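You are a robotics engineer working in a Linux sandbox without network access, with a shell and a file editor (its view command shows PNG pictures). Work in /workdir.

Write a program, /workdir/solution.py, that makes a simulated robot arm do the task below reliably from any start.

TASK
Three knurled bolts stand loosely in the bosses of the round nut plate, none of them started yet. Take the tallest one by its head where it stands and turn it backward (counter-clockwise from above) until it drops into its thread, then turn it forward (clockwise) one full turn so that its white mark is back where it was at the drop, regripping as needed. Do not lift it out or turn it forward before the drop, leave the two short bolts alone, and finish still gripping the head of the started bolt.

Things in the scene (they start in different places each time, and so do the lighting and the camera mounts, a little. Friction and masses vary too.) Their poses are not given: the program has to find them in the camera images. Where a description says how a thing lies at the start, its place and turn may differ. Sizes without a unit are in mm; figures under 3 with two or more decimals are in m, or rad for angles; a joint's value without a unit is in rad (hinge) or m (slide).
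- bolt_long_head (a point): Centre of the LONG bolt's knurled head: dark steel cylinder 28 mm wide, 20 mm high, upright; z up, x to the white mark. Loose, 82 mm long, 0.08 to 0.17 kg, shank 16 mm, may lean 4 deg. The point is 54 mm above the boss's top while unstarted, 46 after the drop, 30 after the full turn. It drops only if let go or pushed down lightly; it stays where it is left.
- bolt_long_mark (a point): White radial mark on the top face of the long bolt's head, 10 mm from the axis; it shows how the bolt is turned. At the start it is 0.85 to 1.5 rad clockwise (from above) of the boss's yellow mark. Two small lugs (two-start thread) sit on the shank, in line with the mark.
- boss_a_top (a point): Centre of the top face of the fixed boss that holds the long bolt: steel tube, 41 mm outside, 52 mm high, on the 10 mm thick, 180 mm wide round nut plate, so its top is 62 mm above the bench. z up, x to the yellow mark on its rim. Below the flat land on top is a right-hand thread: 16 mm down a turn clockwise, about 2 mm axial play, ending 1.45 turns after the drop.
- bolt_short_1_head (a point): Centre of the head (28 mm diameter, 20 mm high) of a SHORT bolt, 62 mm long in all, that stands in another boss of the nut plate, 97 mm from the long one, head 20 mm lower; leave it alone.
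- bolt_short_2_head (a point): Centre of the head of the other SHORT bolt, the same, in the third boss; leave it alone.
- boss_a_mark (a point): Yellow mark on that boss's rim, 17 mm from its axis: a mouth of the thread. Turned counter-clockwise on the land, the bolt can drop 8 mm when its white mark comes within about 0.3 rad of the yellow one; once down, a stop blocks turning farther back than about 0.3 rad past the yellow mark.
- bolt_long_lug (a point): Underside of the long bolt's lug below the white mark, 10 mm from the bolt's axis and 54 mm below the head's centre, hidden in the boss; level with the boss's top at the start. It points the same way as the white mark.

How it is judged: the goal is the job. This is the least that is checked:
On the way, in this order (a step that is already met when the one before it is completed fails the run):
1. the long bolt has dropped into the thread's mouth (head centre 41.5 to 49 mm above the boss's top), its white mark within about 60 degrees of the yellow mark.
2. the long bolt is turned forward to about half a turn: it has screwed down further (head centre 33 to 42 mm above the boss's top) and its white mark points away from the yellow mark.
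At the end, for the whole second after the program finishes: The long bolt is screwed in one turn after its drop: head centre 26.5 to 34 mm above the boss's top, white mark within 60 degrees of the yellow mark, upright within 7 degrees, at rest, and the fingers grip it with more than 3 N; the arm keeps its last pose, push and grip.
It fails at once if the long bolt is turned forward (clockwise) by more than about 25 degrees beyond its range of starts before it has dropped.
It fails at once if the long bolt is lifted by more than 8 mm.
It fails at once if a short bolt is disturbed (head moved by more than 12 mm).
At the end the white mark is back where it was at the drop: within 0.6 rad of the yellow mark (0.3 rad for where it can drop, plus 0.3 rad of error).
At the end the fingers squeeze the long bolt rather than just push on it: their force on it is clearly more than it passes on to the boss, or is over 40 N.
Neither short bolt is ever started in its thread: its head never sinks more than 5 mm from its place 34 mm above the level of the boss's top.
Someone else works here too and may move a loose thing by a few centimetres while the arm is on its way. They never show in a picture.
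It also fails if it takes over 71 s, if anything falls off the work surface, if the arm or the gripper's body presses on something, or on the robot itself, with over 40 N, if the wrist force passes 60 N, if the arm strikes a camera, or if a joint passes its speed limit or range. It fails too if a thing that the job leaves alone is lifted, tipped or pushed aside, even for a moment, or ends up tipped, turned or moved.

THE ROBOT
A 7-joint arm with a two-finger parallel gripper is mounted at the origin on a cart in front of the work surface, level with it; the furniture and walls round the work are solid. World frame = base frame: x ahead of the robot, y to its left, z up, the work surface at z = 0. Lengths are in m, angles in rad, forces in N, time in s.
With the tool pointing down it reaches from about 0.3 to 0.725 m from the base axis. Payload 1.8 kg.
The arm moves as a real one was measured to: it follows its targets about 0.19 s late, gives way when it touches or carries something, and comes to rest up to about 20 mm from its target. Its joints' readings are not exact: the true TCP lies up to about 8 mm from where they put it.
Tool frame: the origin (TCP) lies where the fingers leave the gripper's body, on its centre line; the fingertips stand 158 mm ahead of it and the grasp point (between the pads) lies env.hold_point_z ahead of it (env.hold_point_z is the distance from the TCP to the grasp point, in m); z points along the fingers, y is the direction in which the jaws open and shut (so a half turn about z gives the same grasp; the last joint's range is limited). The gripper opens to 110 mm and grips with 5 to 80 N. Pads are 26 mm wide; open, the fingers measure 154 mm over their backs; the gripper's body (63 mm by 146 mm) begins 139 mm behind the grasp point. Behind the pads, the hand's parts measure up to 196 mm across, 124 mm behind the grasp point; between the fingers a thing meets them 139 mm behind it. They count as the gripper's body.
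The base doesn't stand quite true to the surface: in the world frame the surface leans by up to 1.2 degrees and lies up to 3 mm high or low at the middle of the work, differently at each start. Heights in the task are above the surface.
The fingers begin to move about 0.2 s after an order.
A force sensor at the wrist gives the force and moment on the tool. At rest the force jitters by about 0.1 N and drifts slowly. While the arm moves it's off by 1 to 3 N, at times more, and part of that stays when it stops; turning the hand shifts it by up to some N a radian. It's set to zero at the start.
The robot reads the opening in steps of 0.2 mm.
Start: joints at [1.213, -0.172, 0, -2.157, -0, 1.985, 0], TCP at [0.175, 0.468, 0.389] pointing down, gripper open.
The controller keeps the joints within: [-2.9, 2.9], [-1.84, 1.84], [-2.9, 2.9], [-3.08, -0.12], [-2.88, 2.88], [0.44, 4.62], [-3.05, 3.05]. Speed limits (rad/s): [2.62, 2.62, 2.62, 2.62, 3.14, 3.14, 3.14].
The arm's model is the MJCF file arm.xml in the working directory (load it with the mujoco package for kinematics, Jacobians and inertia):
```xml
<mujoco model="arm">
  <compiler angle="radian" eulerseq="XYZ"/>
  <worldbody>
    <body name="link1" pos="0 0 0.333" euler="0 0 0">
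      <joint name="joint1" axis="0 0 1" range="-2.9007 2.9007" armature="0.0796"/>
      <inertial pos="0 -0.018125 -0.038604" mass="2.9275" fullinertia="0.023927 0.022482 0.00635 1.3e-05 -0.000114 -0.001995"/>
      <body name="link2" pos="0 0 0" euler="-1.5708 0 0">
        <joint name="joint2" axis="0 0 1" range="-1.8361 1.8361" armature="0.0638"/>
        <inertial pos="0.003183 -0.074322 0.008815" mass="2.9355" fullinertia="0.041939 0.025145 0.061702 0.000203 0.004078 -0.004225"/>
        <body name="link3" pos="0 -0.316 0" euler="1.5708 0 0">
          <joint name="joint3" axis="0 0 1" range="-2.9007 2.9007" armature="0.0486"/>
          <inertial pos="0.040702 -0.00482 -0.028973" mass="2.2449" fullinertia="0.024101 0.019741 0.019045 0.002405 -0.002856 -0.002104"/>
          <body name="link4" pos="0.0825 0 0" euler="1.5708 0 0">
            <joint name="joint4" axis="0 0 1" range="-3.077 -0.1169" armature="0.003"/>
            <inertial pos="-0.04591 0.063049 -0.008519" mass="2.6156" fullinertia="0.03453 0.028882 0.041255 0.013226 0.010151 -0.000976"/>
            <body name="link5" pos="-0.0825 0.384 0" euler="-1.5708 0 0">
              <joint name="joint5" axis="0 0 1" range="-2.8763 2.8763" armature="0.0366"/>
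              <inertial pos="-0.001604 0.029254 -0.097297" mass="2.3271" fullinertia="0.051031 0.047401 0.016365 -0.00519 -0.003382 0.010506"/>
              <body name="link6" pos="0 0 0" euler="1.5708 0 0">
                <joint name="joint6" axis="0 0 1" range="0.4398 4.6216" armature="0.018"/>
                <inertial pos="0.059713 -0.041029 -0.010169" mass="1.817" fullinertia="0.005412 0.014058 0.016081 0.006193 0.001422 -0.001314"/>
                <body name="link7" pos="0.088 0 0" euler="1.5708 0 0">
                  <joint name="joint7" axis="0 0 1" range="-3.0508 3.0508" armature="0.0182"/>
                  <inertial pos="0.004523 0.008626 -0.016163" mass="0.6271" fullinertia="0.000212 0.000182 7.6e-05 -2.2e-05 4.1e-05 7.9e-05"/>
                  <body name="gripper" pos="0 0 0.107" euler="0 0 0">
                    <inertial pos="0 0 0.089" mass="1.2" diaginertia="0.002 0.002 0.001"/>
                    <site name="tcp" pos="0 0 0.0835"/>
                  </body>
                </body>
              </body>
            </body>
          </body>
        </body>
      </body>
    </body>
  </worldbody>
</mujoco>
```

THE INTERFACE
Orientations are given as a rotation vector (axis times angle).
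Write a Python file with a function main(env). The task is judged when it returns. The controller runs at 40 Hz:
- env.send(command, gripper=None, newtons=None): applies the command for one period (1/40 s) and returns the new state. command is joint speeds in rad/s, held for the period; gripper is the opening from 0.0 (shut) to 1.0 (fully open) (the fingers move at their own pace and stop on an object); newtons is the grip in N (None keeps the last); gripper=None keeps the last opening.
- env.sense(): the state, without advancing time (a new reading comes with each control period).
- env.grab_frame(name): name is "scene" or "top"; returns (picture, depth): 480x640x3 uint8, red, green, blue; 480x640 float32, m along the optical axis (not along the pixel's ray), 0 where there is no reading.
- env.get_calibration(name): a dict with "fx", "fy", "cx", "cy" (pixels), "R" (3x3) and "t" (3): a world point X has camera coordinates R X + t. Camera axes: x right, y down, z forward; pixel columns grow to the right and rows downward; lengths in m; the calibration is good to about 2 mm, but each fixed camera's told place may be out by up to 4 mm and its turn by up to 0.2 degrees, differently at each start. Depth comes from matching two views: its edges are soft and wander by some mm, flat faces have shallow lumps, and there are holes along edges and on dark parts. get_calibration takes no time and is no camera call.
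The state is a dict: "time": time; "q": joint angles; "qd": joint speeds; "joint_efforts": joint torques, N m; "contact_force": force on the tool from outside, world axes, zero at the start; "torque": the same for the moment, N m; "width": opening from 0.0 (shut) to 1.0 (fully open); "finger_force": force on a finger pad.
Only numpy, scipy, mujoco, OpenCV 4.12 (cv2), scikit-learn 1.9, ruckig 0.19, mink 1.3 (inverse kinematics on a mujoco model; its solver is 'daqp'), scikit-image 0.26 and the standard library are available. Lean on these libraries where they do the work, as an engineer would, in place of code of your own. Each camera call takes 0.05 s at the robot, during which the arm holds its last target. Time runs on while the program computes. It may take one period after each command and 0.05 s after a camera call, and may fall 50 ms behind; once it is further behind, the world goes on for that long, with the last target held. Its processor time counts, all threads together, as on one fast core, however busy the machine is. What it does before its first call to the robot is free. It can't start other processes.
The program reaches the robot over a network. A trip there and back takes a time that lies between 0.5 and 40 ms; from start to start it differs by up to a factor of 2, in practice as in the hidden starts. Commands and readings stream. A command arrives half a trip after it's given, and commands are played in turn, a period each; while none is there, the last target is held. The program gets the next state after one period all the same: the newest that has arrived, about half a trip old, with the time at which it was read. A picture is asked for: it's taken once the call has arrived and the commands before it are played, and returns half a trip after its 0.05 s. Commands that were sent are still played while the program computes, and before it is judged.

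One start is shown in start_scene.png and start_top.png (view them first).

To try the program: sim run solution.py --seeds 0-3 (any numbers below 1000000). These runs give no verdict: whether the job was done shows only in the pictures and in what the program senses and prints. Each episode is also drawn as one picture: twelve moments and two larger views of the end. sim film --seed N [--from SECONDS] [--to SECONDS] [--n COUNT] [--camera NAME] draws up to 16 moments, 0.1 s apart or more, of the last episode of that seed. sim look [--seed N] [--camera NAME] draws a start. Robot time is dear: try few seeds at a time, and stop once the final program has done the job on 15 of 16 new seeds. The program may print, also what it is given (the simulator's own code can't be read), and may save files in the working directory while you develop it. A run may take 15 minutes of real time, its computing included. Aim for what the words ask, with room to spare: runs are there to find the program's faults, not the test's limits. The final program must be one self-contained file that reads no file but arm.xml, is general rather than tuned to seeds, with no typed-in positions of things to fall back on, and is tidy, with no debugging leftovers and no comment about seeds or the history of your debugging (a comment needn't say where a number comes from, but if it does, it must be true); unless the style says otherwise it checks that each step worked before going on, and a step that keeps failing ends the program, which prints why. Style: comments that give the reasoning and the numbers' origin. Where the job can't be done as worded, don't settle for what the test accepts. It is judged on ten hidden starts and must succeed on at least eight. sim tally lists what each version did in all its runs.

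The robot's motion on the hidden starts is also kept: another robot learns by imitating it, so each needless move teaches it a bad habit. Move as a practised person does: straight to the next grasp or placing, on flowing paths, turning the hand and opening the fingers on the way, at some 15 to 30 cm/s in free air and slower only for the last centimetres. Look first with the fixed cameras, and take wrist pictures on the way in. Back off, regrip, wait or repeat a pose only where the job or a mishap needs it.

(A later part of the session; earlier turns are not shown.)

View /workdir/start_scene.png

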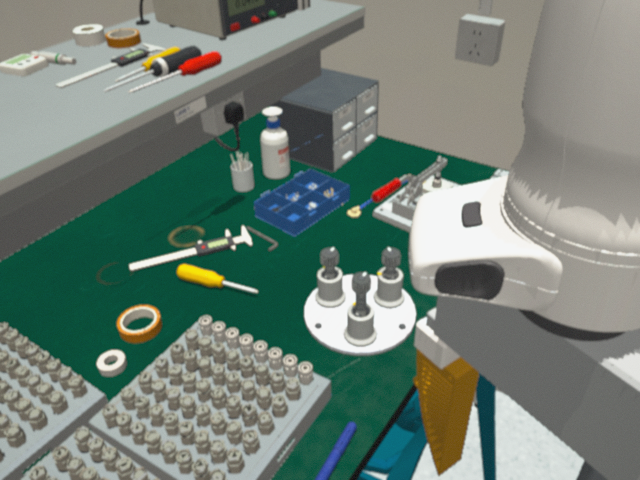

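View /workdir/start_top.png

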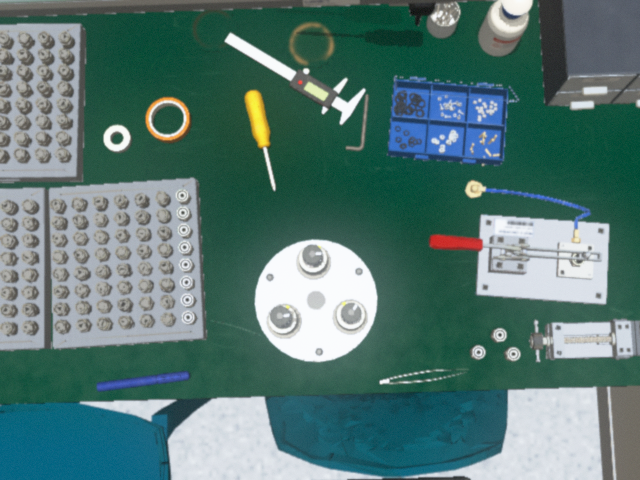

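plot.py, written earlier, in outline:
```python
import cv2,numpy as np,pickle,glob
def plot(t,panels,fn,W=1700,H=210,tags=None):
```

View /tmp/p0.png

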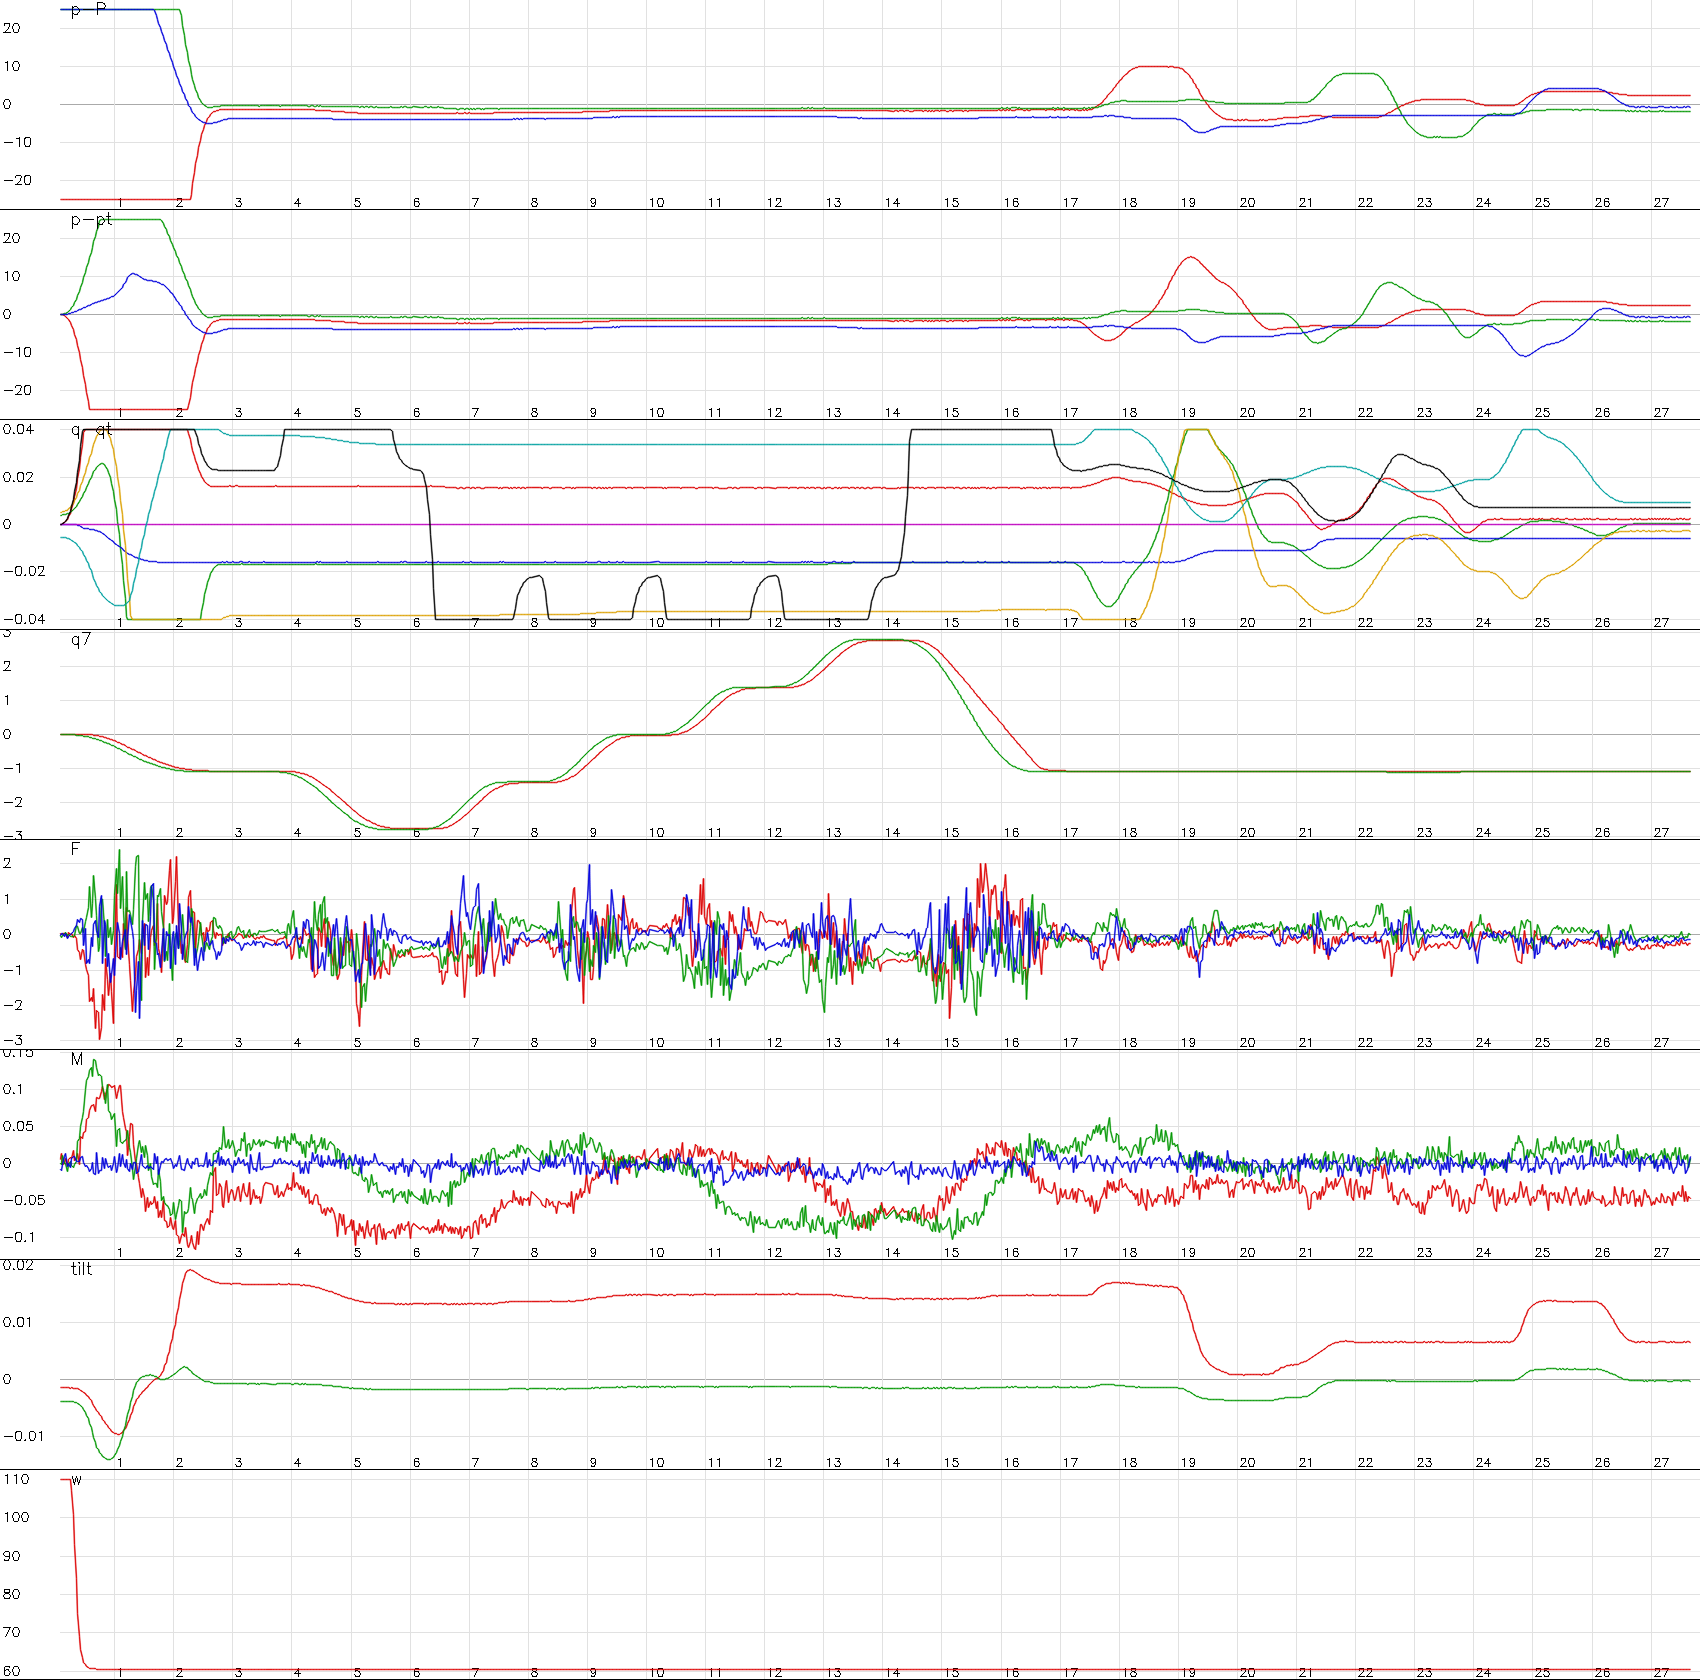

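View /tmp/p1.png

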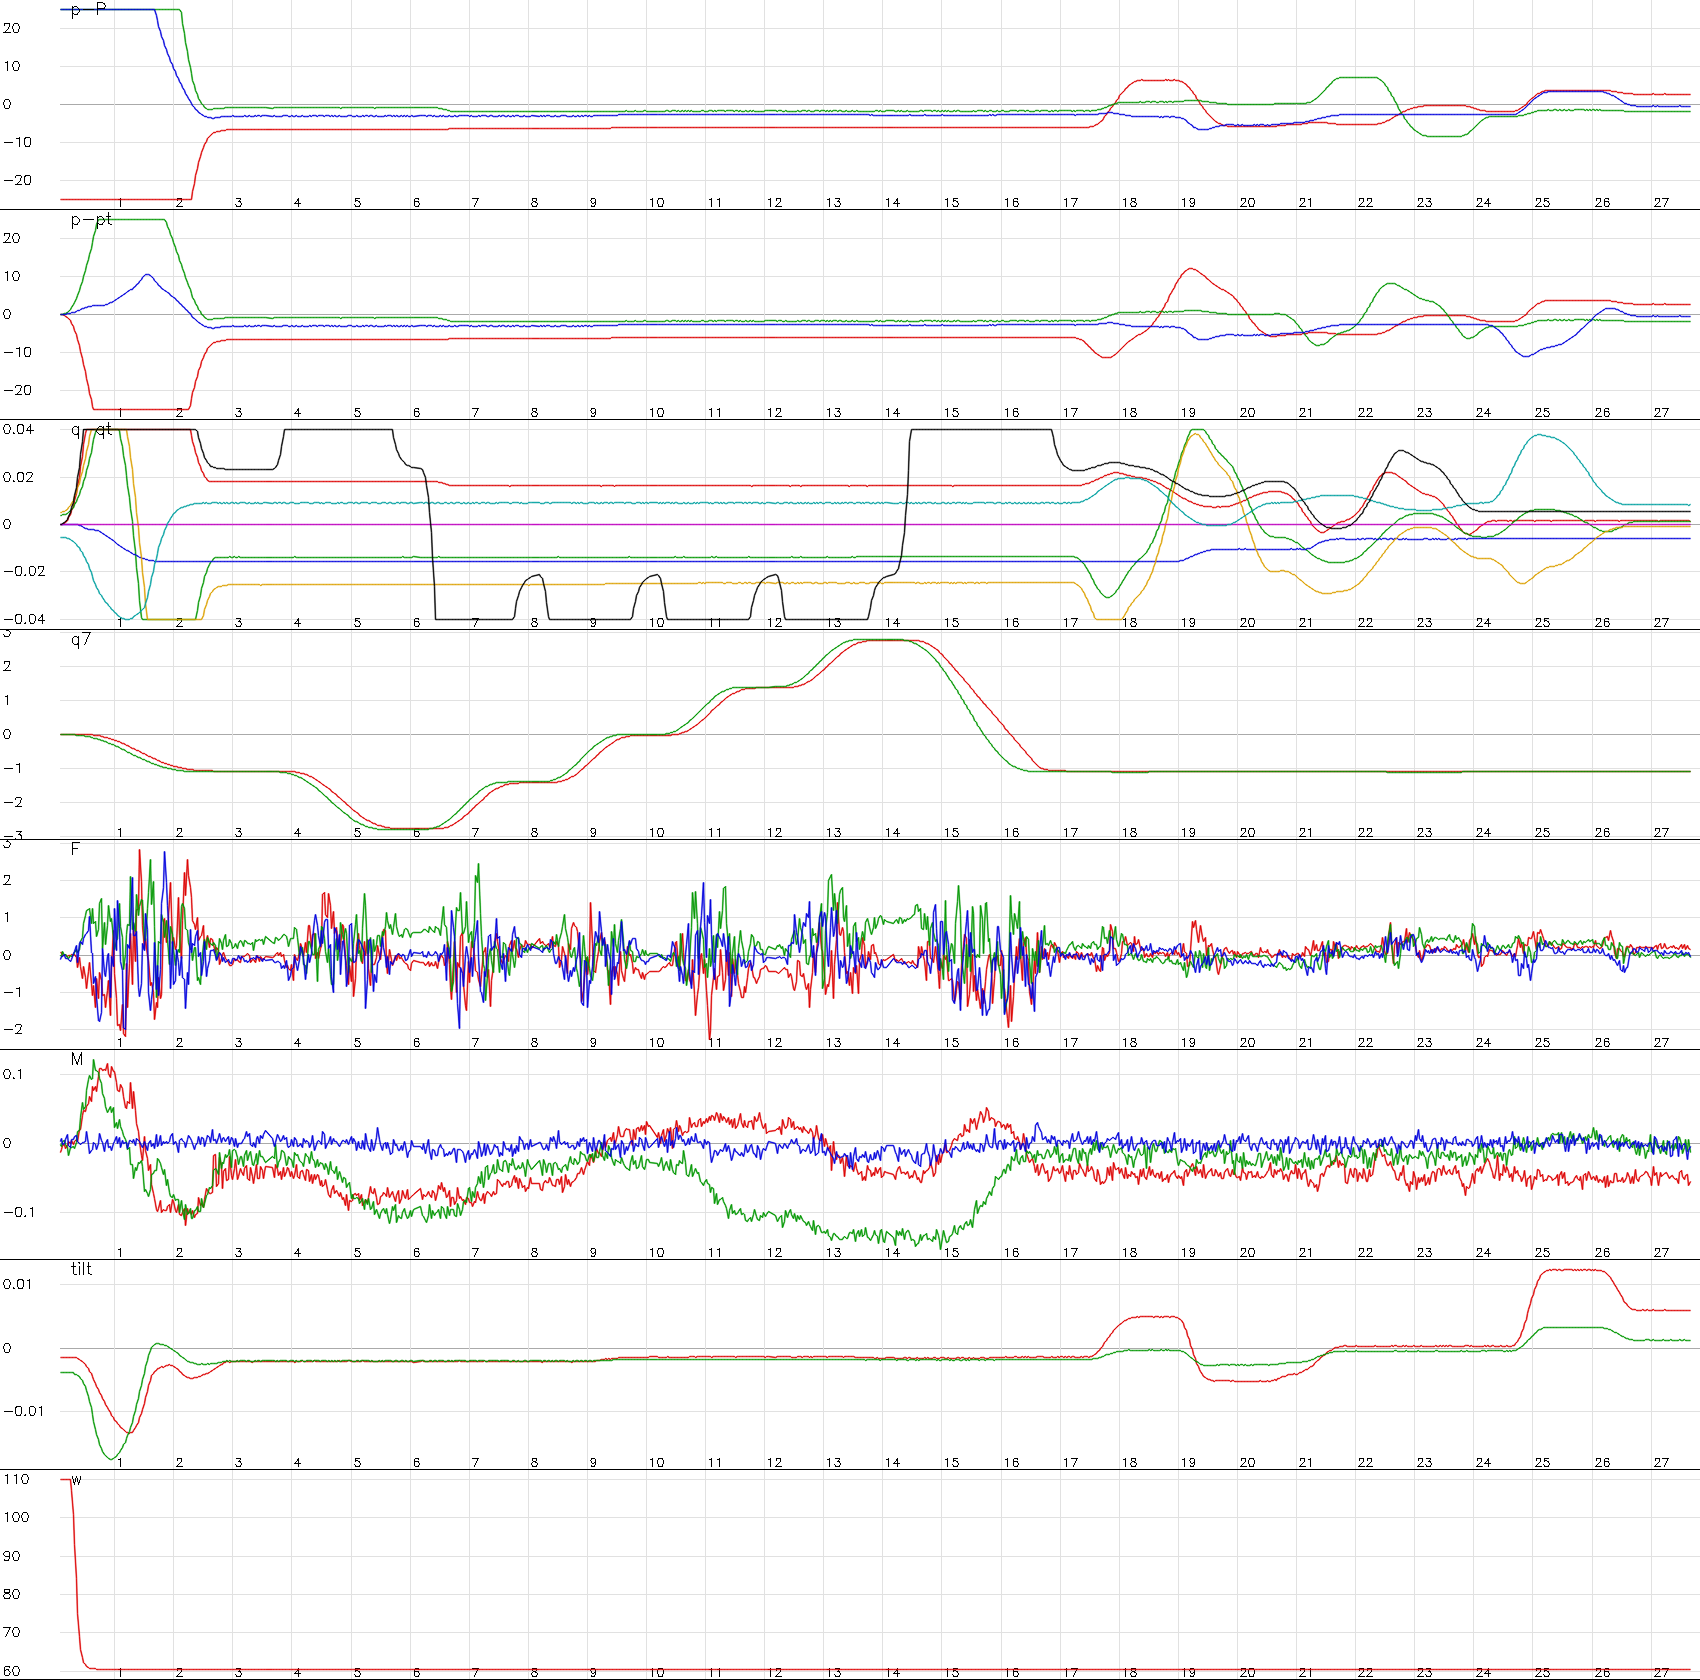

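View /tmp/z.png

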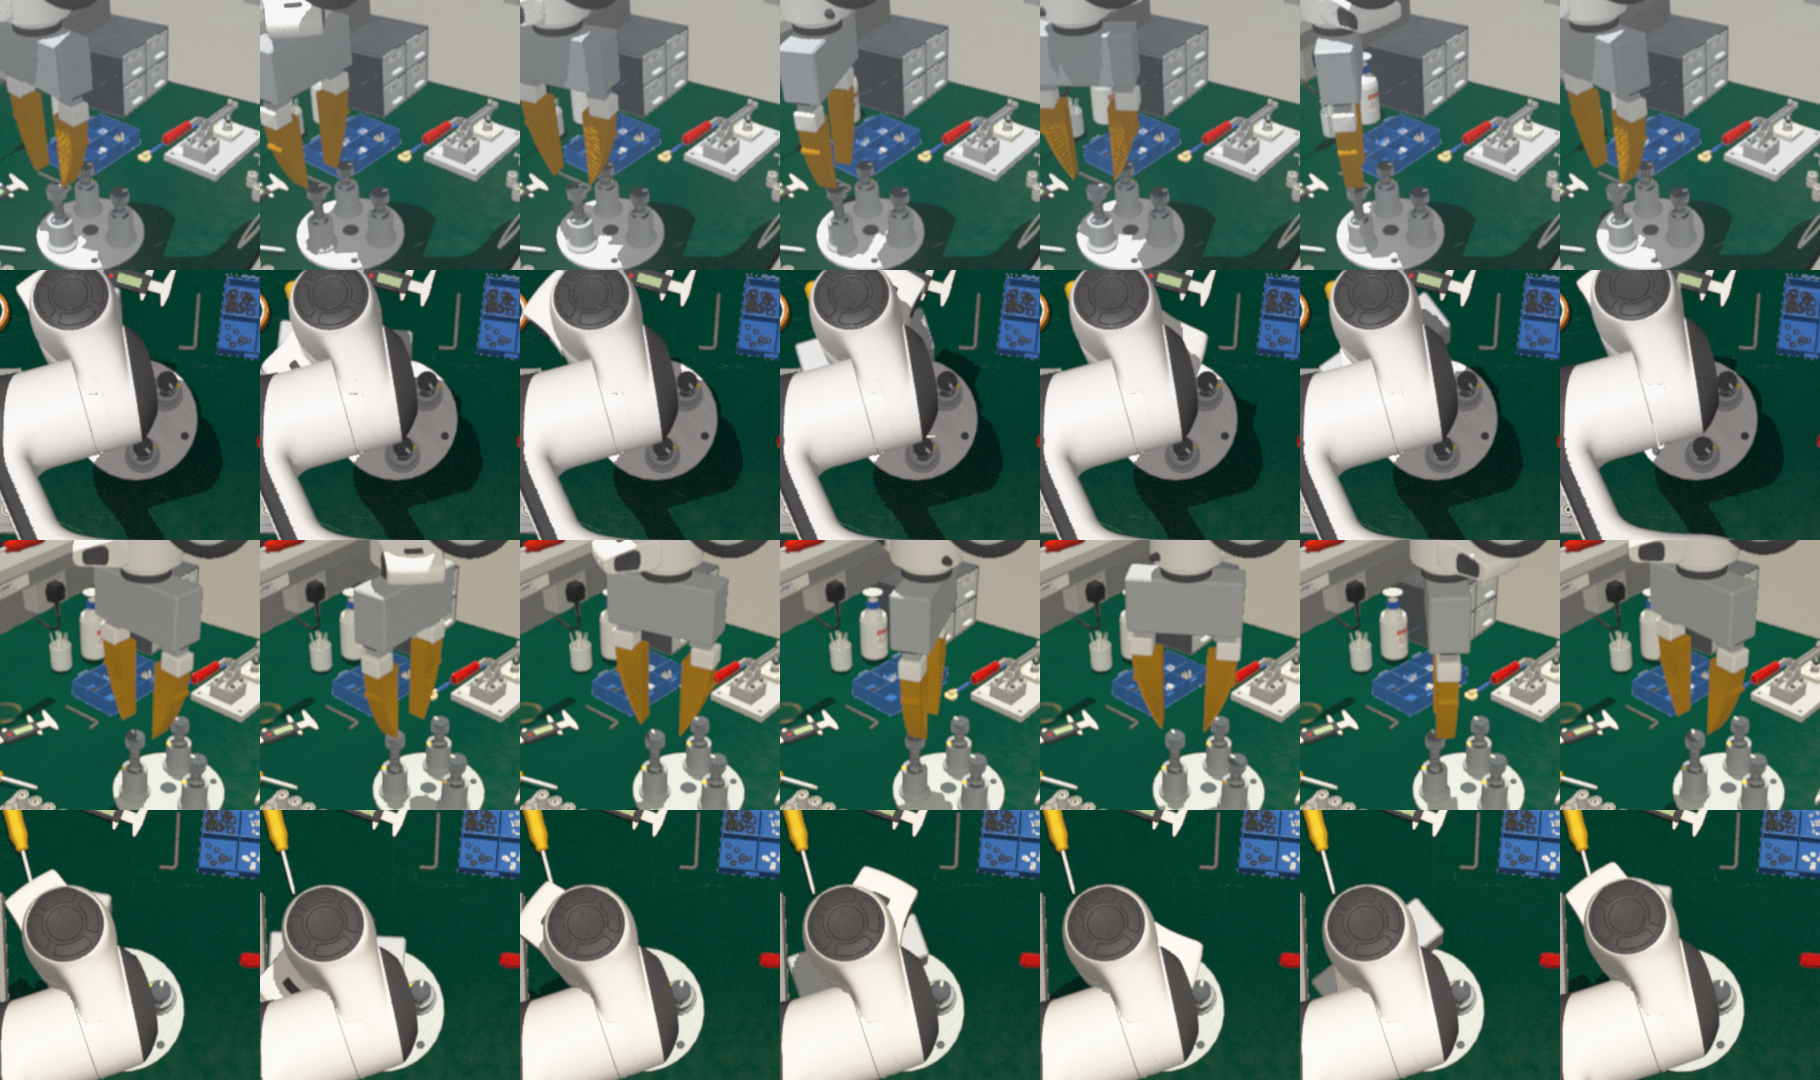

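```bash
cd /workdir; cat > solution.py <<'E'
"""Start the tallest bolt in its thread and screw it in one turn.

1. The top camera finds the nut plate and, by depth, the boss with the tallest bolt.
2. The hand comes in with its jaws along the scene camera's line of sight. One picture
   on the way shows finger and plate together, which cancels the camera's and the arm's
   errors across the pads. The error along the jaws is given way to by force.
3. The bolt is turned backward under a light push until the hand sinks with it. The drop
   is felt, not predicted: the yellow mark is often hidden behind the bolt.
4. It is turned forward one turn from where it dropped. The last joint spans less than
   a turn, so this takes one regrip.

Units are m, rad, N and s. Yaw is counter-clockwise from above, so forward is negative.
"""
from collections import deque

import cv2
import mink
import mujoco
import numpy as np
import ruckig
from scipy.optimize import least_squares

DT = 1 / 40
TURN = 2 * np.pi
UP = np.array([0.0, 0.0, 1.0])

# Sizes from the task.
PLATE_RADIUS = 0.090
PLATE_TOP = 0.010
BOSS_CIRCLE = 0.097 / np.sqrt(3)    # three bosses, 97 mm apart
HEAD_HEIGHT = 0.062 + 0.054         # centre of the unstarted long bolt's head
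HEAD_WIDTH = 0.028
DROP = 0.008
LEAD = 0.016                        # descent in one turn
FINGER_LENGTH = 0.158
PAD_WIDTH = 0.026
FULL_OPENING = 0.110
LAG = 0.19                          # the arm follows this late, the fingers about the same
# Measured in the top pictures: a screw hole lies opposite each boss, at this radius.
HOLE_CIRCLE = 0.076

# The fingertips reach 19 mm past the grasp point and the head ends 30 mm above the boss.
# Gripping 4 mm high leaves 15 mm under the tips for errors of height.
GRASP_HEIGHT = HEAD_HEIGHT + 0.004
DESCENT = 0.075                     # the upright end of the approach
APPROACH_OPENING = 0.068            # 20 mm a side; the fingers still clear the short bolts
REGRIP_OPENING = 0.048
GRIP = 35.0
SEEK_PUSH = 5.0                     # light, yet above the force sensor's 1 to 3 N of error
SCREW_PUSH = 2.0                    # keeps the lugs on one side of the thread's play
FORCE_LIMIT = 30.0                  # half of what the wrist may take
WRIST_RANGE = 2.9                   # the last joint's limit is 3.05
BACKWARD_LIMIT = 1.9                # start up to 1.5 from the mark, mouth 0.3 past it
ATTEMPTS = 3


class Failure(Exception):
    """A step did not work; the message says why."""


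def unit(angle):
    return np.stack([np.cos(angle), np.sin(angle)], -1)


def azimuth(vector):
    return np.arctan2(vector[1], vector[0])


def square_grid(centre, half, step):
    ticks = np.arange(-half, half + step / 2, step)
    return np.stack(np.meshgrid(ticks, ticks, indexing="ij"), -1) + centre


def on_plate(xy):
    return np.concatenate([xy, np.full(xy.shape[:-1] + (1,), PLATE_TOP)], -1)


# ---------------------------------------------------------------- seeing

class View:
    """One picture from a fixed camera, read at world points."""

    def __init__(self, env, name):
        self.cal = env.get_calibration(name)
        self.rgb, self.depth = env.grab_frame(name)
        # The green bench has almost no red in it, the plate has, even in shadow.
        self.red = self.rgb[..., 0].astype(np.float32)

    def sample(self, image, points):
        c = self.cal
        p = points @ c["R"].T + c["t"]
        pixels = p[..., :2] / p[..., 2:] * [c["fx"], c["fy"]] + [c["cx"], c["cy"]]
        return cv2.remap(image, pixels.astype(np.float32), None, cv2.INTER_LINEAR)

    def cloud(self):
        c = self.cal
        v, u = np.nonzero(self.depth)
        rays = np.stack([(u - c["cx"]) / c["fx"], (v - c["cy"]) / c["fy"], np.ones(len(u))], -1)
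        return (rays * self.depth[v, u, None] - c["t"]) @ c["R"]


def find_plate(view, around, reach):
    """Centre of the plate within `reach` of `around`."""
    # Coarse: the place that is bright just inside the plate's radius and dark just outside.
    step = 0.003
    grid = square_grid(around, reach + PLATE_RADIUS + 0.012, step)
    beyond = np.linalg.norm(square_grid(0, PLATE_RADIUS + 0.012, step), axis=-1) - PLATE_RADIUS
    inner, outer = abs(beyond + 0.006) < 0.004, abs(beyond - 0.007) < 0.004
    kernel = (inner / inner.sum() - outer / outer.sum()).astype(np.float32)
    score = cv2.filter2D(np.sqrt(view.sample(view.red, on_plate(grid))), -1, kernel)
    score[np.linalg.norm(grid - around, axis=-1) > reach] = -np.inf
    centre = grid[np.unravel_index(score.argmax(), score.shape)]

    # Fine: a circle through the rim's half-brightness points, robust to what hides the rim.
    step = 0.0005
    spokes = unit(np.linspace(0, TURN, 120, endpoint=False))
    radii = PLATE_RADIUS + np.arange(-0.010, 0.010, step)
    red = view.sample(view.red, on_plate(centre + spokes[:, None] * radii[:, None]))
    plate, bench = red[:, :6].mean(1), red[:, -6:].mean(1)
    clean = (plate > 40) & (bench < 0.5 * plate)
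    if clean.mean() > 0.25:
        share = (red - bench[:, None])[clean] / (plate - bench)[clean, None]
        rim = centre + spokes[clean] * (radii[0] + step * share.clip(0, 1).sum(1))[:, None]
        fit = least_squares(lambda c: np.linalg.norm(rim - c[:2], axis=1) - c[2],
                            [*centre, PLATE_RADIUS], loss="cauchy", f_scale=0.0007)
        on_circle = np.sum(abs(fit.fun) < 0.0015) / len(spokes)
        if on_circle > 0.25 and abs(fit.x[2] - PLATE_RADIUS) < 0.004:
            return fit.x[:2]
    raise Failure("the nut plate is not to be seen")


def find_bosses(view, centre):
    """The three bosses' axes, from the screw holes: they lie flat, so have no parallax."""
    angles = np.linspace(0, TURN, 720, endpoint=False)
    smooth = cv2.GaussianBlur(view.red, (0, 0), 1)

    def ring(radius, shift=0.0):
        return view.sample(smooth, on_plate(centre + radius * unit(angles + shift))[None])[0]

    # A hole is darker than the plate 8 mm away on all four sides.
    gap = 0.008
    sides = [ring(HOLE_CIRCLE + gap), ring(HOLE_CIRCLE - gap),
             ring(HOLE_CIRCLE, gap / HOLE_CIRCLE), ring(HOLE_CIRCLE, -gap / HOLE_CIRCLE)]
    darkness = np.maximum(np.min(sides, 0) - ring(HOLE_CIRCLE), 0).reshape(3, -1).mean(0)
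    if darkness.max() < 15:
        raise Failure("the plate's screw holes are not to be seen")
    near = darkness.argmax() + np.arange(-8, 9)
    hole = np.average(near, weights=darkness[near % len(darkness)]) * angles[1]
    return centre - BOSS_CIRCLE * unit(hole + np.arange(3) * TURN / 3)


def find_long_bolt(env):
    """Plate centre and the axis of the boss with the tallest bolt, from the top camera."""
    for _ in range(ATTEMPTS):
        view = View(env, "top")
        try:
            # The search covers all that the arm reaches ahead of it (0.3 to 0.725 m).
            centre = find_plate(view, np.array([0.5, 0.0]), 0.35)
            bosses = find_bosses(view, centre)
            cloud = view.cloud()
            cloud = cloud[cloud[:, 2] > HEAD_HEIGHT / 2]
            heads = [cloud[np.linalg.norm(cloud[:, :2] - b, axis=1) < 0.016, 2] for b in bosses]
            if min(map(len, heads)) < 30:
                raise Failure("a boss shows no bolt")
            # Soft depth edges pull readings down, so a high percentile stands for the top.
            tops = np.array([np.percentile(z, 85) for z in heads])
            if tops.max() - np.median(tops) < 0.008:    # it should be 20 mm taller
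                raise Failure("no bolt is clearly the tallest")
            return centre, bosses[tops.argmax()]
        except Failure as failure:
            trouble = failure
    raise trouble


def finger_error(view, tcp, rotation, opening):
    """How far the hand truly is from its reading, along the tool's x axis (across the pads)."""
    across, jaw, ahead = rotation.T
    toward_camera = -np.sign(jaw @ view.cal["R"][2])
    tip = tcp + FINGER_LENGTH * ahead + toward_camera * (opening / 2 + 0.003) * jaw
    step = 0.0005
    xs, zs = np.arange(-0.035, 0.035, step), np.arange(-0.035, 0.010, step)
    points = tip + zs[:, None, None] * ahead + xs[:, None] * across
    r, g, b = np.moveaxis(view.sample(view.rgb, points).astype(np.float32), -1, 0)
    orange = (r > 30) & (b < 0.5 * r) & (g > 0.45 * r) & (g < 0.9 * r)
    # Only rows with one unbroken run of a pad's width count; that drops orange clutter.
    first, last = orange.argmax(1), len(xs) - 1 - orange[:, ::-1].argmax(1)
    count = orange.sum(1)
    rows = (abs(count * step - PAD_WIDTH) < 0.006) & (last - first < count + 3)
    if rows.sum() < 15:
        raise Failure("the near finger is not to be seen")
    return np.median((xs[first] + xs[last])[rows]) / 2


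# ---------------------------------------------------------------- moving

class Glide:
    """A jerk-limited straight motion whose goal may change on the way."""

    def __init__(self, start, speed, acceleration, jerk):
        n = np.size(start)
        self.planner = ruckig.Ruckig(n, DT)
        self.now, self.next = ruckig.InputParameter(n), ruckig.OutputParameter(n)
        self.now.synchronization = ruckig.Synchronization.Phase
        self.now.current_position = self.now.target_position = np.ravel(start).tolist()
        self.now.max_velocity = [speed] * n
        self.now.max_acceleration = [acceleration] * n
        self.now.max_jerk = [jerk] * n
        self.done = True

    def go(self, goal):
        self.now.target_position = np.ravel(goal).tolist()
        self.done = False
        return self

    def brake(self):
        self.now.control_interface = ruckig.ControlInterface.Velocity

    def step(self):
        self.done = self.planner.update(self.now, self.next) == ruckig.Result.Finished
        self.next.pass_to_input(self.now)
        return np.squeeze(self.next.new_position)[()]

    def remaining(self):
        return np.linalg.norm(np.subtract(self.now.target_position, self.now.current_position))


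class Arm:
    """Steers the grasp point and the yaw of the downward-pointing hand."""

    def __init__(self, env):
        model = mujoco.MjModel.from_xml_path("arm.xml")
        self.reading, self.command = mink.Configuration(model), mink.Configuration(model)
        self.hand = mink.FrameTask("tcp", "site", position_cost=1.0, orientation_cost=0.5)
        # Holding joint 3 keeps the elbow upright, so that yaw = joint 1 - joint 7.
        self.elbow = mink.PostureTask(model, cost=0.1 * np.eye(7)[2])
        speeds = {model.joint(i).name: 2.2 if i < 4 else 2.7 for i in range(7)}
        self.limits = [mink.ConfigurationLimit(model), mink.VelocityLimit(model, speeds)]

        self.env = env
        self.forces = deque(maxlen=6)
        self.force_zero = np.zeros(3)
        self.read(env.sense())
        self.command.update(self.state["q"])
        self.elbow.set_target(self.state["q"])
        self.target, self.target_yaw = self.point.copy(), self.yaw

    def pose(self, q):
        self.reading.update(q)
        frame = self.reading.get_transform_frame_to_world("tcp", "site")
        return frame.translation(), frame.rotation().as_matrix()

    def read(self, state):
        self.state, q = state, state["q"]
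        tcp, rotation = self.pose(q)
        self.point = tcp + self.env.hold_point_z * rotation[:, 2]
        self.yaw = np.unwrap([q[0] - q[6], azimuth(rotation[:, 0])])[1]
        self.opening = state["width"] * FULL_OPENING
        self.forces.append(state["contact_force"])
        self.force = np.mean(self.forces, 0) - self.force_zero

    def step(self, opening=None):
        """One period toward the present target."""
        down = mink.SO3.from_rpy_radians(np.pi, 0.0, self.target_yaw)
        tcp = self.target + self.env.hold_point_z * UP
        self.hand.set_target(mink.SE3.from_rotation_and_translation(down, tcp))
        speeds = mink.solve_ik(self.command, [self.hand, self.elbow], DT, "daqp",
                               damping=1e-6, limits=self.limits)
        self.command.integrate_inplace(speeds, DT)
        gripper = None if opening is None else opening / FULL_OPENING
        self.read(self.env.send(speeds, gripper, GRIP))
        if np.linalg.norm(self.force) > FORCE_LIMIT:
            raise Failure(f"the hand met {np.linalg.norm(self.force):.0f} N")

    def comply(self, push, opening=None):
        """One period of giving way sideways while pressing down with `push`."""
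        self.target = self.target + 0.0025 * (self.force - push * UP) * DT
        self.step(opening)

    def turn_to(self, yaw):
        self.target_yaw = yaw

    def holds_head(self):
        return abs(self.opening - HEAD_WIDTH) < 0.004 and self.state["finger_force"] > GRIP / 2


# ---------------------------------------------------------------- the job

def grasp_yaw(env, axis):
    """The yaw that lays the jaws along the scene camera's line of sight to the bolt."""
    cal = env.get_calibration("scene")
    yaw = azimuth(axis + (cal["R"].T @ cal["t"])[:2]) + np.pi / 2
    # Of the two equal grasps, take the one that leaves the wrist room to turn backward.
    lowest = BACKWARD_LIMIT - WRIST_RANGE
    return azimuth(axis) - (lowest + (azimuth(axis) - yaw - lowest) % np.pi)


def aim_correction(arm, centre):
    """What to add to the top camera's aim, from one scene picture of finger and plate."""
    view = View(arm.env, "scene")
    state = arm.env.sense()
    # The picture is about one camera call (0.05 s) older than this reading.
    tcp, rotation = arm.pose(state["q"] - 0.05 * state["qd"])
    shift = find_plate(view, centre, 0.07) - centre
    across = unit(azimuth(rotation[:, 0]))
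    error = finger_error(view, tcp, rotation, state["width"] * FULL_OPENING)
    print("shift", shift, "across", shift @ across, "finger", error)
    # Along its line of sight the slanting scene camera is the poorer of the two, unless
    # they differ by more than their errors explain: then the plate has been moved.
    along = shift - (shift @ across) * across
    trust = 1.0 if np.linalg.norm(shift) > 0.018 else 0.3
    return (shift @ across - error) * across + trust * along


def approach(arm, centre, axis):
    """One flowing move to the grasp: the descent begins as the transit runs out."""
    hover = np.array([*axis, GRASP_HEIGHT + DESCENT])
    transit = Glide(arm.target, 0.22, 0.5, 2.0).go(hover)
    descent = Glide(0.0, 0.09, 0.25, 1.5)
    swing = Glide(arm.target_yaw, 0.7, 1.5, 6.0).go(grasp_yaw(arm.env, axis))
    plan = deque([arm.target], maxlen=round(LAG / DT) + 1)
    trim = np.zeros(3)
    looked, waited = False, 0.0
    while True:
        if transit.remaining() < 0.025 and descent.done:
            descent.go(DESCENT)
        if transit.remaining() < 0.003 and not looked:
            looked = True
            hover[:2] += aim_correction(arm, centre)
            transit.go(hover)
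        plan.append(transit.step() - descent.step() * UP)
        # Friction leaves the arm some mm short. Trim that away once it moves slowly
        # enough for its lag to be told from its error.
        error = plan[0] - arm.point
        speed = np.linalg.norm(plan[1] - plan[0]) / DT
        trim += 3.0 * error * DT / (1 + (speed / 0.1) ** 4)
        arm.target, arm.target_yaw = plan[-1] + trim, swing.step()
        arm.step(APPROACH_OPENING)
        if looked and transit.remaining() + descent.remaining() < 0.001:
            miss = plan[-1] - arm.point
            if np.linalg.norm(miss[:2]) < 0.002 and abs(miss[2]) < 0.006:
                return
            waited += DT
            if waited > 2.0:
                raise Failure("the hand does not reach the bolt")


def grip(arm):
    """Close on the head, letting the hand be drawn onto the bolt's axis."""
    for tick in range(round(1.5 / DT)):
        if tick * DT < LAG:     # the fingers have not moved yet: zero the force sensor
            arm.step(0.0)
            arm.force_zero = np.mean(arm.forces, 0)
        else:
            arm.comply(0.0)
        if arm.holds_head():
            return
    raise Failure(f"the fingers closed to {arm.opening * 1000:.0f} mm without the head")


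def seek_thread(arm):
    """Turn backward under a light push until the bolt drops; return the yaw of the drop."""
    start = arm.yaw
    turn = Glide(arm.target_yaw, 0.6, 3.0, 20.0).go(start + BACKWARD_LIMIT)
    land, drop_yaw = arm.point[2], None
    for _ in range(round(7.0 / DT)):
        arm.target_yaw = turn.step()
        arm.comply(SEEK_PUSH)
        if arm.yaw - start < 0.4:
            land = arm.point[2]
        sunk = land - arm.point[2]
        if drop_yaw is None and sunk > 0.003:
            drop_yaw = arm.yaw
            turn.brake()
        if turn.done and sunk > 0.7 * DROP and arm.force[2] > 0.6 * SEEK_PUSH:
            print("drop", drop_yaw - start, arm.yaw - start, sunk)
            return drop_yaw
    raise Failure("the bolt did not drop into its thread")


def screw(arm, yaw):
    """Turn forward to `yaw`, going down with the thread; return the angle turned."""
    start, height = arm.yaw, arm.point[2]
    turn = Glide(arm.target_yaw, 1.6, 3.5, 20.0).go(yaw)
    while not turn.done:
        change = turn.step() - arm.target_yaw
        arm.target_yaw += change
        arm.target = arm.target + LEAD * change / TURN * UP
        arm.comply(SCREW_PUSH if turn.remaining() > 0.8 else 0.0)
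        if not arm.holds_head():
            raise Failure("the head slipped out of the fingers")
    return start, height


def main(env):
    cv2.setNumThreads(1)
    arm = Arm(env)
    try:
        centre, axis = find_long_bolt(env)
        approach(arm, centre, axis)
        grip(arm)
        goal = seek_thread(arm) - TURN
        z0 = arm.point[2]
        limit = azimuth(axis) - WRIST_RANGE
        screw(arm, limit)
        while arm.opening < HEAD_WIDTH + 0.004:
            arm.step(REGRIP_OPENING)
        left = arm.yaw - goal
        back = Glide(arm.target_yaw, 2.2, 6.0, 40.0).go(limit + left + 0.1)
        while not back.done:
            arm.target_yaw = back.step()
            arm.step()
        grip(arm)
        screw(arm, arm.yaw - left)
        for _ in range(20):
            arm.comply(0.0)
        print("descent", z0 - arm.point[2])
    except Failure as failure:
        print("Stopped:", failure)
E
cat > devtail.py <<'E'

# ---- development wrapper: logs, then lets go and photographs the result
import pickle, time, sys
_main = main
_LOG=[]; _PICS=[]; _A=[]
_step = Arm.step
def _logged(self, opening=None):
    _A[:]=[self]
    f=sys._getframe(1)
    while f.f_code.co_name in ('comply',): f=f.f_back
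    try: _step(self, opening)
    finally: _LOG.append(dict(self.state, p=self.point.copy(), pt=self.target.copy(), yaw=self.yaw, yawt=self.target_yaw, f=self.force.copy(), tag=f.f_code.co_name, R=self.pose(self.state['q'])[1]))
Arm.step=_logged
class _Env:
    def __init__(s,e): s.e=e; s.hold_point_z=e.hold_point_z; s.send=e.send; s.sense=e.sense; s.get_calibration=e.get_calibration
    def grab_frame(s,n):
        a=s.e.sense(); r=s.e.grab_frame(n); _PICS.append(dict(name=n,frame=r,before=a,after=s.e.sense(),i=len(_LOG))); return r
def main(env):
    E=_Env(env)
    try:
        _main(E)
        print('t_end',env.sense()['time'])
        arm=_A[0]
        def hold():
            for _ in range(16): arm.step()
        hold(); E.grab_frame('scene')
        def away():
            for _ in range(16): arm.step(.06)
            p=arm.target.copy(); g=Glide(p,.3,1.5,8).go(p+[0,0,.11])
            while not g.done: arm.target=g.step(); arm.step()
            E.grab_frame('scene')
            g.go([.45,-.25,.3])
            while not g.done: arm.target=g.step(); arm.step()
            for _ in range(6): arm.step()
        away(); E.grab_frame('top'); E.grab_frame('scene')
    finally:
        pickle.dump(dict(log=_LOG,pics=_PICS,cal={n:env.get_calibration(n) for n in('top','scene')}),open('data/r_%d.pkl'%time.time_ns(),'wb'))
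E
cat > show.py <<'E'
from plot import *
import sys
for j,k in enumerate(map(int,sys.argv[1:])):
  d=load('r_',k);L=d['L'];m=L['tag']!='away';L={k:v[m] for k,v in L.items()};t=L['time']
  i=np.argmax(L['tag']=='grip') or -1; P=L['p'][i]
  v=np.linalg.norm(np.gradient(L['p'],t,axis=0),axis=1)
  plot(t,[('p-P',np.clip((L['p']-P)*1e3,-30,12)),('pt-p',np.clip((L['pt']-L['p'])*1e3,-20,20)),('yaw',np.c_[L['yaw'],L['yawt']]),('F',L['f']),('M',L['torque']),('tilt',L['R'][:,:2,2]),('w,ff',np.c_[np.minimum(L['width']*110,70),L['finger_force']]),('v',v)],'/tmp/p%d.png'%j,tags=L['tag'],W=1500,H=180)
E
cat solution.py devtail.py > dev.py; sim run dev.py --seeds 1; python show.py -1
```

View /tmp/p0.png

```text
seed 1: ran (13.29 s, 0.06 s of it while the program computed)
  peaks (forces smoothed over 0.04 s; joint_speed as a share of its limit): {'wrist_N': 5.65, 'joint_speed': 0.24}
  printed:
    shift [2.32221658e-03 1.41340482e-06] across 0.0019571895125823618 finger -0.0024999999999999745
    drop 1.0943546634948347 1.3176536552074682 0.005628280859694829
    Stopped: the head slipped out of the fingers
    t_end 8.2833
seed 1 drawn, picture: /workdir/pics/film_19_1.png
1 run
```

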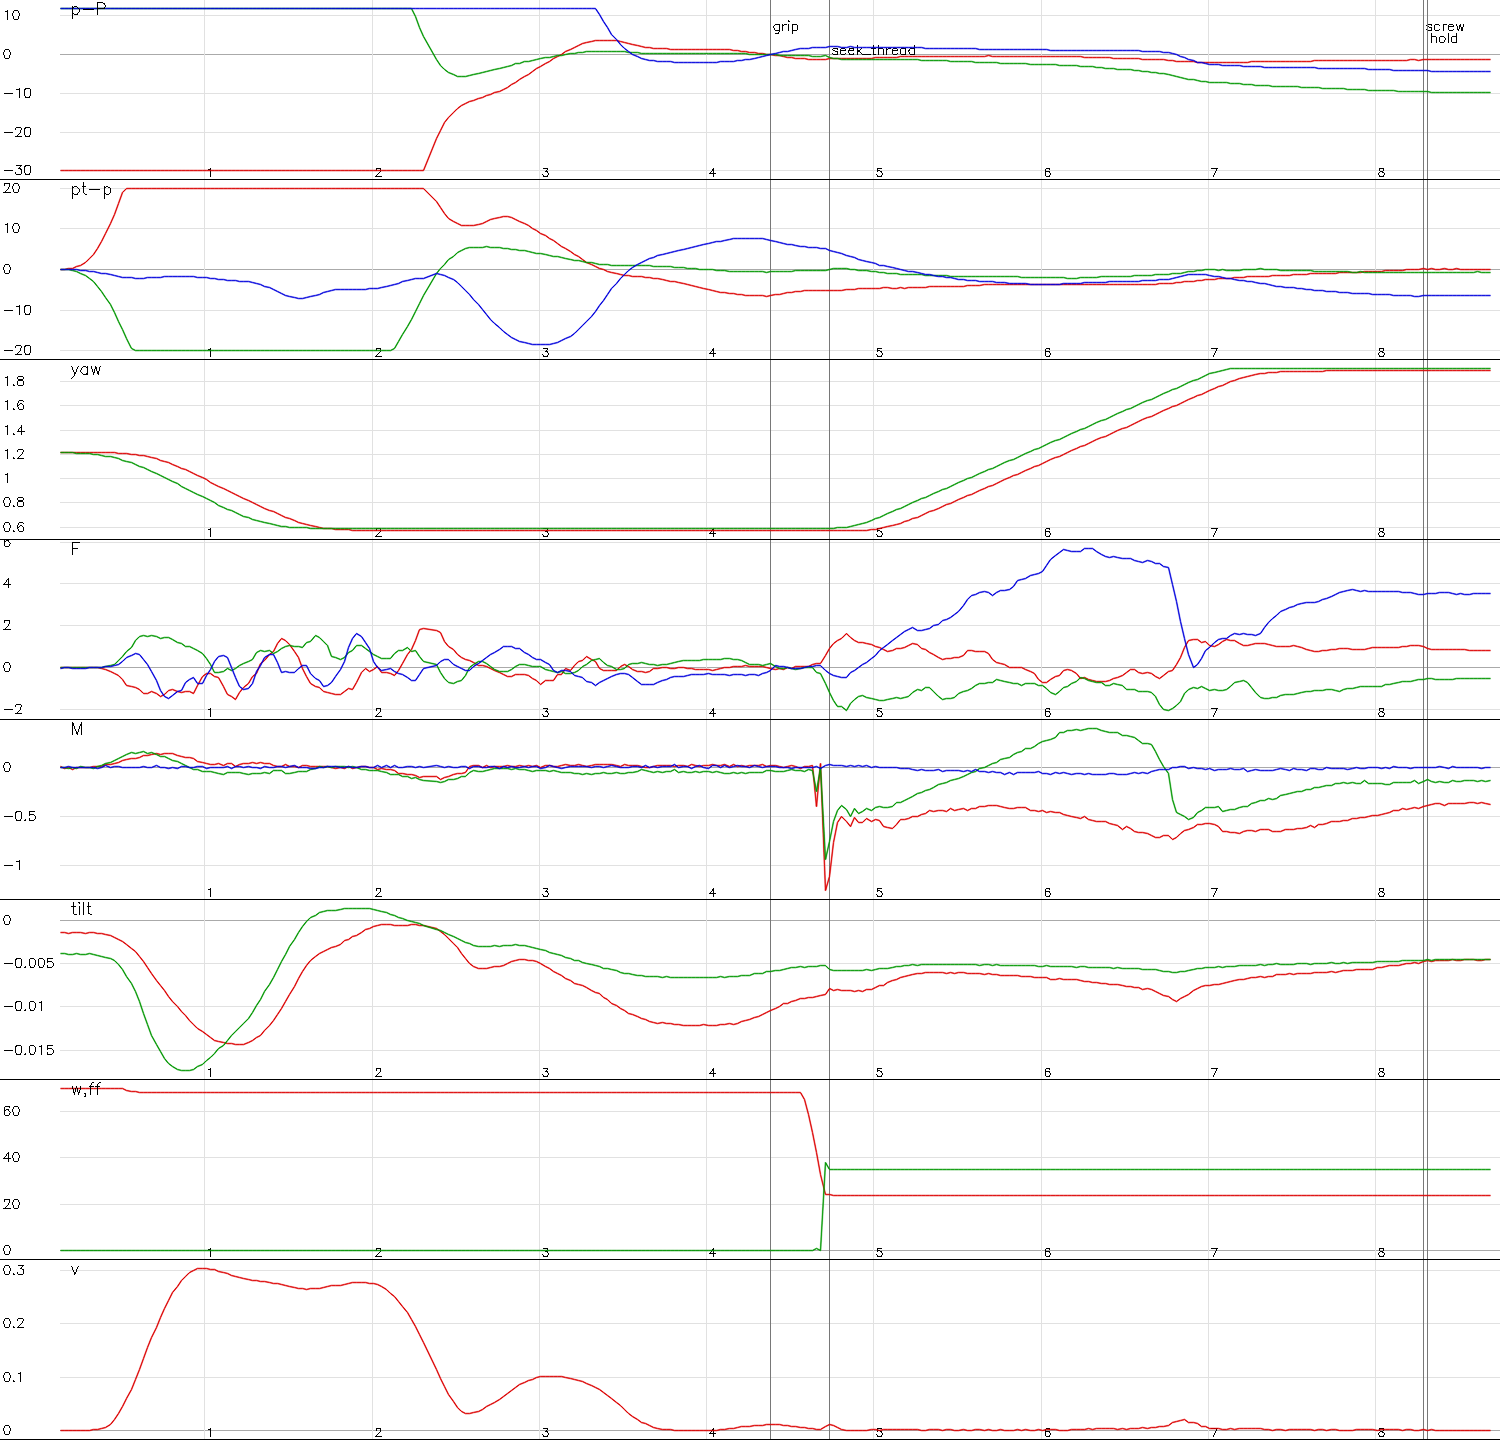

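View /workdir/pics/film_19_1.png

```bash
cd /workdir; cat > pics.py <<'E'
from plot import *
import sys
import solution as S
def view(d,p):
    class E:
        get_calibration=lambda s,n:d['cal'][n]
        grab_frame=lambda s,n:p['frame']
    return S.View(E(),p['name'])
if __name__=='__main__':
  rows=[]
  for k in map(int,sys.argv[1:]):
    d=load('r_',k); L=d['L']; i=np.argmax(L['tag']=='grip'); P=L['p'][i]; r=[]
    for p in d['pics']:
        c=d['cal'][p['name']]; x=c['R']@(P-[0,0,.01])+c['t']; u=int(x[0]/x[2]*c['fx']+c['cx']); v=int(x[1]/x[2]*c['fy']+c['cy'])
        h=(25,25) if p['name']=='top' else (45,45)
        r.append(cv2.resize(p['frame'][0][v-h[0]:v+h[0],u-h[1]:u+h[1],::-1],(315,315),interpolation=cv2.INTER_CUBIC))
    r=(r+[r[0]*0]*6)[:6]; rows.append(cv2.hconcat(r))
  cv2.imwrite('/tmp/z.png',cv2.vconcat(rows))
E
python pics.py -1
```

View /tmp/z.png

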